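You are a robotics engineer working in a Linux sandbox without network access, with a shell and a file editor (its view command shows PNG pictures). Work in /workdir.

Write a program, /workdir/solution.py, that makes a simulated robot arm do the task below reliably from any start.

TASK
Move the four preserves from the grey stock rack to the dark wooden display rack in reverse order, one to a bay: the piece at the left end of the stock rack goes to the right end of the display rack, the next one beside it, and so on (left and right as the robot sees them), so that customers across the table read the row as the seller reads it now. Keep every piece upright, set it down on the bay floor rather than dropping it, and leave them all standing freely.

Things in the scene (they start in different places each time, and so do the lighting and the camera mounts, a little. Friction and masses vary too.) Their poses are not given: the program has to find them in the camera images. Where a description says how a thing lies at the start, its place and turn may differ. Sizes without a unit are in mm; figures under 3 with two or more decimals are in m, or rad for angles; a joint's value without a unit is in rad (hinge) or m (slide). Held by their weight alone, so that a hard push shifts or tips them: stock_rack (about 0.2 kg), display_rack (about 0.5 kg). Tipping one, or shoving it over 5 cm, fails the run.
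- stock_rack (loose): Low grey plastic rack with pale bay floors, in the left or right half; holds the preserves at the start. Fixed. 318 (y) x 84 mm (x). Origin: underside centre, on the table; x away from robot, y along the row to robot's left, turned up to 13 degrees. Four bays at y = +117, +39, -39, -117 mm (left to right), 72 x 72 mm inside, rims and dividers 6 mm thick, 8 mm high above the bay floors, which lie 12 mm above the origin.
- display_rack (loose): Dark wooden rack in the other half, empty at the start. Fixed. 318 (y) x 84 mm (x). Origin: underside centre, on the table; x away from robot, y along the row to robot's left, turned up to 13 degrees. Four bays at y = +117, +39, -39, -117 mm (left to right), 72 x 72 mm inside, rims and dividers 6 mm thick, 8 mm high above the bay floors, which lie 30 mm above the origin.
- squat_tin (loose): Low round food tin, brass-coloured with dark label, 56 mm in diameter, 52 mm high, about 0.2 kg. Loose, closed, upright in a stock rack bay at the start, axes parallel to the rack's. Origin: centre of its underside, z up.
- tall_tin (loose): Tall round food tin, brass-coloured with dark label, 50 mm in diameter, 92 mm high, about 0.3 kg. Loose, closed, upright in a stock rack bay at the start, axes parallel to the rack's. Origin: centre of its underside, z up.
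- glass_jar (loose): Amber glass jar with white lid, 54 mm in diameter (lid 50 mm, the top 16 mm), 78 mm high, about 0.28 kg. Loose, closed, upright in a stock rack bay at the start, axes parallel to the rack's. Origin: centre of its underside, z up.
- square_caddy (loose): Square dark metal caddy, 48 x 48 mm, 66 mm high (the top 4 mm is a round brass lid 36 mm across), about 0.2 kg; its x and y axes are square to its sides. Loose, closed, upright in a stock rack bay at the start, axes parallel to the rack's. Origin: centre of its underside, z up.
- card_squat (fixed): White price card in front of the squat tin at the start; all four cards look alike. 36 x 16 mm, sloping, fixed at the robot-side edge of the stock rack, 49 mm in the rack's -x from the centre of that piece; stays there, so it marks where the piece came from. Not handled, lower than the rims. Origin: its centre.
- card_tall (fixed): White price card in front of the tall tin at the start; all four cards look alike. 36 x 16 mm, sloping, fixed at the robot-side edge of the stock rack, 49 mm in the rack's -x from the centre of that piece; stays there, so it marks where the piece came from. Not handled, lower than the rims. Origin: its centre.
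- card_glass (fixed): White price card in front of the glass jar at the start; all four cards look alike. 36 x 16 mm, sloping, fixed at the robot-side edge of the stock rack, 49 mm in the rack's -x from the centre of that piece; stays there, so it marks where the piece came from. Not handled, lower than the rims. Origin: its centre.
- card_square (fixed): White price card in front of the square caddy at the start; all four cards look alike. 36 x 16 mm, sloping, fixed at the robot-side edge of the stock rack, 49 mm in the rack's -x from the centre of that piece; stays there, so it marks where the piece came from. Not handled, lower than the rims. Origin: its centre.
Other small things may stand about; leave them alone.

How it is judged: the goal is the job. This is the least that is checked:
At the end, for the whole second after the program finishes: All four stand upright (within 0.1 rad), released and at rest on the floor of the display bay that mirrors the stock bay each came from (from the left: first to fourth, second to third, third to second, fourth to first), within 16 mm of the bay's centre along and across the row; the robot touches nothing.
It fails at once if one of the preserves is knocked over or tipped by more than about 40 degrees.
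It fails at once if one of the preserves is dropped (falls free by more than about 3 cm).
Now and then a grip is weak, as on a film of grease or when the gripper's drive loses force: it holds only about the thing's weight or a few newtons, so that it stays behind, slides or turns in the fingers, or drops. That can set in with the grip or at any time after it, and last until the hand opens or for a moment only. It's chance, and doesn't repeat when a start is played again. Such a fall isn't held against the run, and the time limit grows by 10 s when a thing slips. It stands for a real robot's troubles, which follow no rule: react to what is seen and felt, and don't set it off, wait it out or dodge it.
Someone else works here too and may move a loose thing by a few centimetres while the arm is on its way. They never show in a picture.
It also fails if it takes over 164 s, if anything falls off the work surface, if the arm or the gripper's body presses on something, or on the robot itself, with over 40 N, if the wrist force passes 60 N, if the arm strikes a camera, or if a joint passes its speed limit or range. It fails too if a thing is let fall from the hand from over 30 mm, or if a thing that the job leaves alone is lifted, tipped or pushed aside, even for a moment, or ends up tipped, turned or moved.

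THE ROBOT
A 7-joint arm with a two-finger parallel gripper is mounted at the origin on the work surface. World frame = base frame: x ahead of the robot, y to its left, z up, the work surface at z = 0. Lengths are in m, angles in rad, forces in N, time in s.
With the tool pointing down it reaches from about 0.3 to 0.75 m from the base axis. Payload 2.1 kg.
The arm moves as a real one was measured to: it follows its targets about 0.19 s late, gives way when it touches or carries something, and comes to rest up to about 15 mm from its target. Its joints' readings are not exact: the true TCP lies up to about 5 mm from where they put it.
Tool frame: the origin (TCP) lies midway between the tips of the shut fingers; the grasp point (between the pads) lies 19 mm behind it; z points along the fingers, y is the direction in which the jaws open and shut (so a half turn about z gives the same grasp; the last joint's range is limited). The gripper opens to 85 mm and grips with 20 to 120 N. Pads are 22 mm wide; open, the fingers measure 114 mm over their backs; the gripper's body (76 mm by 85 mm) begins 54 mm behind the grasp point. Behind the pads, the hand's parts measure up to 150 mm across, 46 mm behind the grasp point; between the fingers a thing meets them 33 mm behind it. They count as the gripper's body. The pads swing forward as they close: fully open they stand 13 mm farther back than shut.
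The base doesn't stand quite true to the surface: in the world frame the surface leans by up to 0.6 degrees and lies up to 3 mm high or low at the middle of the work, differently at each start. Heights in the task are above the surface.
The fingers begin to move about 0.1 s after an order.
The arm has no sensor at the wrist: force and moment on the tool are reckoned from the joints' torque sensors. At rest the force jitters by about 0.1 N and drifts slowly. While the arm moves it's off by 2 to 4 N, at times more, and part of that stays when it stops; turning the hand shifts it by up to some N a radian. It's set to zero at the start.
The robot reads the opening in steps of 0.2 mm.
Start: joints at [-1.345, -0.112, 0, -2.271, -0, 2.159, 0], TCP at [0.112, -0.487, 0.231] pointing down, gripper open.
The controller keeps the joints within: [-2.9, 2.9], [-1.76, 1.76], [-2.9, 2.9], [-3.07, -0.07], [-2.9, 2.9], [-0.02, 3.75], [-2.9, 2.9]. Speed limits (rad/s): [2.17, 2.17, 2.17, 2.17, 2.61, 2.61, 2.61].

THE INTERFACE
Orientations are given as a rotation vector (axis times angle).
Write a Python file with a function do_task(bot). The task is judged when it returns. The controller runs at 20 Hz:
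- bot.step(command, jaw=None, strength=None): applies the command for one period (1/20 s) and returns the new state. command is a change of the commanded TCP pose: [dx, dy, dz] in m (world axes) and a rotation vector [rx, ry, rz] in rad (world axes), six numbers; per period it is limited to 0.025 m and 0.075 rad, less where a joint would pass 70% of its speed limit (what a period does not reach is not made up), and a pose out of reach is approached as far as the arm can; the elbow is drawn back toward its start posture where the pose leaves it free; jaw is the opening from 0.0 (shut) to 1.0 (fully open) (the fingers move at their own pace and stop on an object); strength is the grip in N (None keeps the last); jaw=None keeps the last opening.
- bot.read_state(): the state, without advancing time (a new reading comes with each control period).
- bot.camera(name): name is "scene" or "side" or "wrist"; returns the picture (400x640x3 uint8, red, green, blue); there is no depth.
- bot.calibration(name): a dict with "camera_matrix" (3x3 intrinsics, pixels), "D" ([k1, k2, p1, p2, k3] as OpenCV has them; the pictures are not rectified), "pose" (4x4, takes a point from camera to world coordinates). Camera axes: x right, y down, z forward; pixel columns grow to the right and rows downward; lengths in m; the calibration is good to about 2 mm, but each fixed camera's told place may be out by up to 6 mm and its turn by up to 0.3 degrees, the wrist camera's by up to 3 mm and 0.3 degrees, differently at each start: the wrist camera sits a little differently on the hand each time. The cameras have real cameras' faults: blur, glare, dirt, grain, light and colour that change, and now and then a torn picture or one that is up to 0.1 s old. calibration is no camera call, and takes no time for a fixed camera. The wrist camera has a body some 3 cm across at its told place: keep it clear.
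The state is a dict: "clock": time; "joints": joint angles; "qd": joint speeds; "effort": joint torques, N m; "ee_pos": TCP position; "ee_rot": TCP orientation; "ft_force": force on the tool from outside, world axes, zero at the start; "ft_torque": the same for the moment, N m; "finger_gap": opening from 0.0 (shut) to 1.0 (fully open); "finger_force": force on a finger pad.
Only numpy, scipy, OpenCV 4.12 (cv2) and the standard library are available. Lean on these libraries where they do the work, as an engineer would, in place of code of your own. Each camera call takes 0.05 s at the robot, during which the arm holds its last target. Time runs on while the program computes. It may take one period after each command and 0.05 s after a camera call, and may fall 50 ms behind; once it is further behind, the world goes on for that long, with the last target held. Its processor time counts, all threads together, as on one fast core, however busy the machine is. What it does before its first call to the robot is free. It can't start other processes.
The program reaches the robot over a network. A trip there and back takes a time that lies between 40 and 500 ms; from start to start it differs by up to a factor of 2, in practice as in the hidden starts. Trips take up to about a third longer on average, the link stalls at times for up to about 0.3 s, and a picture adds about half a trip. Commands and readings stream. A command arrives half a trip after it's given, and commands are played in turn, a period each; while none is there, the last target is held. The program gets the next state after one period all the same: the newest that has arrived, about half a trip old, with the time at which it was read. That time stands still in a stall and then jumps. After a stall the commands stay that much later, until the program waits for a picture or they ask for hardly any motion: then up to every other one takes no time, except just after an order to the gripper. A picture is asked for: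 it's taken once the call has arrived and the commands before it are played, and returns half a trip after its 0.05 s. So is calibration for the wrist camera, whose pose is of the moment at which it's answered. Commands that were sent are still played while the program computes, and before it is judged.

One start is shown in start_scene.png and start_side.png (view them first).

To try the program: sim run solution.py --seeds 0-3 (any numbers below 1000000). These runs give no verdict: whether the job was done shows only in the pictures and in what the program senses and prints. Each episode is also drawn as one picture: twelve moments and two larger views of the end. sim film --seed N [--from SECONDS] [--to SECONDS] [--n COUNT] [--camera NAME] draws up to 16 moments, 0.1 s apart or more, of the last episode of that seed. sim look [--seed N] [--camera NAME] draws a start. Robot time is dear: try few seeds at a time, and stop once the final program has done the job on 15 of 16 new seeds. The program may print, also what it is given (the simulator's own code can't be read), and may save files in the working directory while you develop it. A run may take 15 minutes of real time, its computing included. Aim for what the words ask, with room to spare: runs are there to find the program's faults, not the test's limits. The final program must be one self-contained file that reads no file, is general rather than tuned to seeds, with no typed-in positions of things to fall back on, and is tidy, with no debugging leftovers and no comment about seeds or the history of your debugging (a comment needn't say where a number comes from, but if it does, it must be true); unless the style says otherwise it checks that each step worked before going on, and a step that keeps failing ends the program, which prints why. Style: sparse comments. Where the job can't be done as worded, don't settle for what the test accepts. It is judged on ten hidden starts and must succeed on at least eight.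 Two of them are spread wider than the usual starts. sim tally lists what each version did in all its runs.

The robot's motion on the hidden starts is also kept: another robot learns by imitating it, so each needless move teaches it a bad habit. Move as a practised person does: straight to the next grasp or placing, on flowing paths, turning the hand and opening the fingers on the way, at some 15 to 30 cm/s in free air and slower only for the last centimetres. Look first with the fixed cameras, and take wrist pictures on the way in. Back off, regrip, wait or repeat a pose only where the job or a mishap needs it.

View /workdir/start_scene.png

View /workdir/start_side.png

```bash
cd /workdir; ls -la; sim --help; sim run --help; sim look --help; sim film --help; nproc; python3 -V; pip list 2>/dev/null
```

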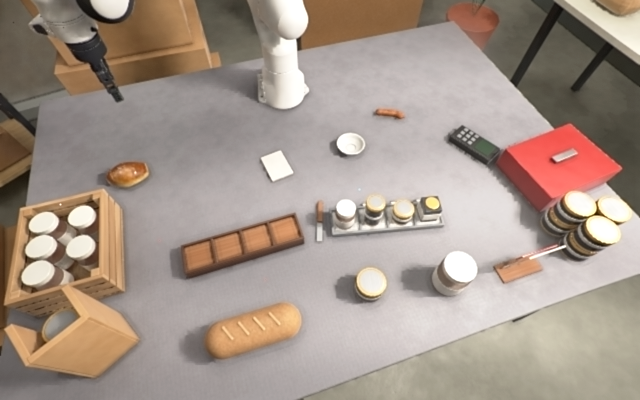

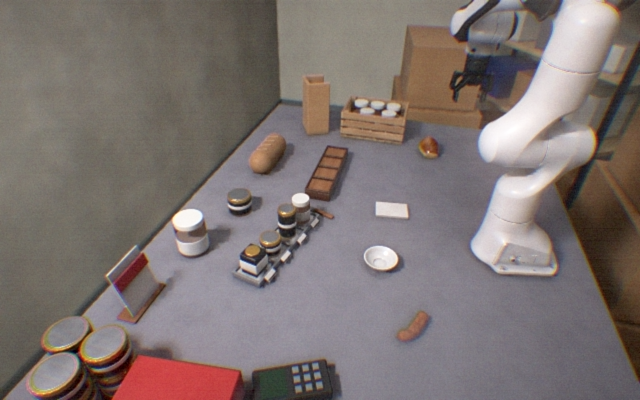

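```text
total 672
drwxr-xr-x  3 agent agent   4096 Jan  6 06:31 .
drwxr-xr-x 23 root  root    4096 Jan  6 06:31 ..
drwxr-xr-x  2 agent agent   4096 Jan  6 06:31 pics
-rw-r--r--  1 agent agent 310879 Jan  1  1970 start_scene.png
-rw-r--r--  1 agent agent 362475 Jan  1  1970 start_side.png
usage: sim [-h] {run,look,film,tally} ...

positional arguments:
  {run,look,film,tally}

options:
  -h, --help            show this help message and exit
usage: sim run [-h] [--seeds SEEDS] [--film] program

positional arguments:
  program

options:
  -h, --help     show this help message and exit
  --seeds SEEDS
  --film
usage: sim look [-h] [--seed SEED] [--camera CAMERA]

options:
  -h, --help       show this help message and exit
  --seed SEED
  --camera CAMERA
usage: sim film [-h] [--seed SEED] [--from START] [--to STOP] [--n N]
                [--camera CAMERA]

options:
  -h, --help       show this help message and exit
  --seed SEED
  --from START
  --to STOP
  --n N
  --camera CAMERA
4
Python 3.13.15
```

```bash
cd /workdir; ls pics; for s in 1 2 3; do sim look --seed $s; done; sim look --seed 1 --camera wrist; ls pics; python3 -c "import cv2,scipy,numpy;print(cv2.__version__,scipy.__version__,numpy.__version__)"; python3 -c "import matplotlib"; python3 -c "import PIL"
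```

```bash
cd /workdir; mkdir -p data; cat > grab.py <<'E'
import numpy as np, pickle, time, os
def do_task(bot):
    d={}
    s=bot.read_state(); print(s)
    for n in ("scene","side","wrist"):
        d[n]=[bot.camera(n) for _ in range(2)]; d[n+"_cal"]=bot.calibration(n); print(n,d[n+"_cal"], bot.read_state()["clock"])
    d["state"]=bot.read_state()
    print(os.getcwd(), [a for a in dir(bot) if a[0]!='_'])
    pickle.dump(d,open("data/g_%d.pkl"%time.time_ns(),"wb"))
E
sim run grab.py --seeds 0-1; ls data pics
```

```text
picture: /workdir/pics/look_1.png
picture: /workdir/pics/look_2.png
picture: /workdir/pics/look_3.png
picture: /workdir/pics/look_4.png
look_1.png
look_2.png
look_3.png
look_4.png
4.12.0 1.16.1 2.3.5
Traceback (most recent call last):
  File "<string>", line 1, in <module>
    import matplotlib
ModuleNotFoundError: No module named 'matplotlib'
```

```text
seed 0: ran (3.18 s)
  peaks (forces smoothed over 0.04 s; joint_speed as a share of its limit): {'wrist_N': 0.06, 'joint_speed': 0.0}
  printed:
    {'clock': 0.0, 'joints': array([-1.34499908e+00, -1.11925177e-01,  6.38617823e-06, -2.27311870e+00,
           -1.75964180e-07,  2.15901148e+00,  4.93907321e-06]), 'qd': array([-0.0008254 , -0.00052776, -0.00027096,  0.00011977,  0.00065934,
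            0.00186299,  0.00031116]), 'effort': array([ -0.03698846, -26.07390969,  -0.14322139,  22.7805921 ,
             0.58127456,   2.53520796,   0.08269933]), 'ee_pos': array([ 0.11172094, -0.48633318,  0.23041098]), 'ee_rot': array([-2.45650217,  1.95618501,  0.00268095]), 'ft_force': array([0., 0., 0.]), 'ft_torque': array([-0.00317252, -0.0020521 , -0.00477197]), 'finger_force': 0.0, 'finger_gap': 0.9991803278688525}
    scene {'camera_matrix': array([[355.35555556,   0.        , 319.5       ],
           [  0.        , 355.35555556, 199.5       ],
           [  0.        ,   0.        ,   1.        ]]), 'D': array([-0.05,  0.06,  0.  ,  0.  ,  0.  ]), 'pose': array([[ 0.38686393,  0.7786532 , -0.49399948,  0.98562489],
           [ 0.92209716, -0.32168628,  0.21506922, -0.22052105],
           [ 0.00855148, -0.53871804, -0.84244272,  0.89563423],
           [ 0.        ,  0.        ,  0.        ,  1.        ]])} 0.5
    side {'camera_matrix': array([[391.97,   0.  , 324.31],
           [  0.  , 391.51, 203.04],
           [  0.  ,   0.  ,   1.  ]]), 'D': array([-5.293e-02,  5.821e-02,  7.000e-05,  2.400e-04, -1.911e-02]), 'pose': array([[-0.97027687, -0.15524005,  0.185643  ,  0.2841472 ],
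           [-0.24152258,  0.57316788, -0.78303603,  0.88919688],
           [ 0.01515395, -0.80459872, -0.59362552,  0.72853246],
           [ 0.        ,  0.        ,  0.        ,  1.        ]])} 1.0833
    wrist {'camera_matrix': array([[393.48,   0.  , 321.21],
           [  0.  , 393.06, 202.27],
           [  0.  ,   0.  ,   1.  ]]), 'D': array([-0.0554 ,  0.05924, -0.00071,  0.001  , -0.01984]), 'pose': array([[ 9.74438216e-01,  2.16041563e-01,  6.16133590e-02,
             9.76073011e-02],
           [ 2.24655161e-01, -9.37647366e-01, -2.65230985e-01,
            -4.18779183e-01],
           [ 4.70687164e-04,  2.72292967e-01, -9.62214279e-01,
             3.73538248e-01],
           [ 0.00000000e+00,  0.00000000e+00,  0.00000000e+00,
             1.00000000e+00]])} 1.8083
    /workdir ['IKError', 'calibration', 'camera', 'read_state', 'step']
seed 1: ran (3.18 s)
  peaks (forces smoothed over 0.04 s; joint_speed as a share of its limit): {'wrist_N': 0.08, 'joint_speed': 0.0}
  printed:
    {'clock': 0.0, 'joints': array([-1.34499939e+00, -1.11926688e-01,  4.91460824e-07, -2.27312628e+00,
            9.22726986e-07,  2.15901644e+00, -1.24868075e-06]), 'qd': array([-0.0007216 ,  0.00032036,  0.00124001,  0.00087107,  0.00048959,
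            0.00152364,  0.00079238]), 'effort': array([  0.21261157, -26.16979601,   0.1316465 ,  22.75326494,
             0.58859253,   2.52935913,   0.0816738 ]), 'ee_pos': array([ 0.11171783, -0.48633217,  0.23040874]), 'ee_rot': array([-2.45650009,  1.95618452,  0.00268075]), 'ft_force': array([0., 0., 0.]), 'ft_torque': array([ 0.00470903, -0.01077403,  0.00318761]), 'finger_force': 0.0, 'finger_gap': 0.9991803278688525}
    scene {'camera_matrix': array([[355.35555556,   0.        , 319.5       ],
           [  0.        , 355.35555556, 199.5       ],
           [  0.        ,   0.        ,   1.        ]]), 'D': array([-0.05,  0.06,  0.  ,  0.  ,  0.  ]), 'pose': array([[ 0.42869366,  0.7445963 , -0.51166209,  0.99532475],
           [ 0.9034461 , -0.35167032,  0.24517979, -0.23647948],
           [ 0.00262359, -0.56736614, -0.82346146,  0.85169318],
           [ 0.        ,  0.        ,  0.        ,  1.        ]])} 0.5
    side {'camera_matrix': array([[391.97,   0.  , 324.31],
           [  0.  , 391.51, 203.04],
           [  0.  ,   0.  ,   1.  ]]), 'D': array([-5.293e-02,  5.821e-02,  7.000e-05,  2.400e-04, -1.911e-02]), 'pose': array([[-0.97697482, -0.11988665,  0.17648625,  0.28968296],
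           [-0.2131527 ,  0.58443677, -0.7829429 ,  0.90797013],
           [-0.00928065, -0.80253402, -0.59653417,  0.73630111],
           [ 0.        ,  0.        ,  0.        ,  1.        ]])} 1.075
    wrist {'camera_matrix': array([[393.48,   0.  , 321.21],
           [  0.  , 393.06, 202.27],
           [  0.  ,   0.  ,   1.  ]]), 'D': array([-0.0554 ,  0.05924, -0.00071,  0.001  , -0.01984]), 'pose': array([[ 9.74439346e-01,  2.16037007e-01,  6.16114611e-02,
             9.76058906e-02],
           [ 2.24650259e-01, -9.37649251e-01, -2.65228473e-01,
            -4.18777704e-01],
           [ 4.70774696e-04,  2.72290091e-01, -9.62215093e-01,
             3.73539014e-01],
           [ 0.00000000e+00,  0.00000000e+00,  0.00000000e+00,
             1.00000000e+00]])} 1.8083
    /workdir ['IKError', 'calibration', 'camera', 'read_state', 'step']
2 run
data:
g_1799217119069966486.pkl
g_1799217120560045529.pkl

pics:
look_1.png
look_2.png
look_3.png
look_4.png
```

View /workdir/pics/look_1.png

View /workdir/pics/look_2.png

View /workdir/pics/look_3.png

View /workdir/pics/look_4.png

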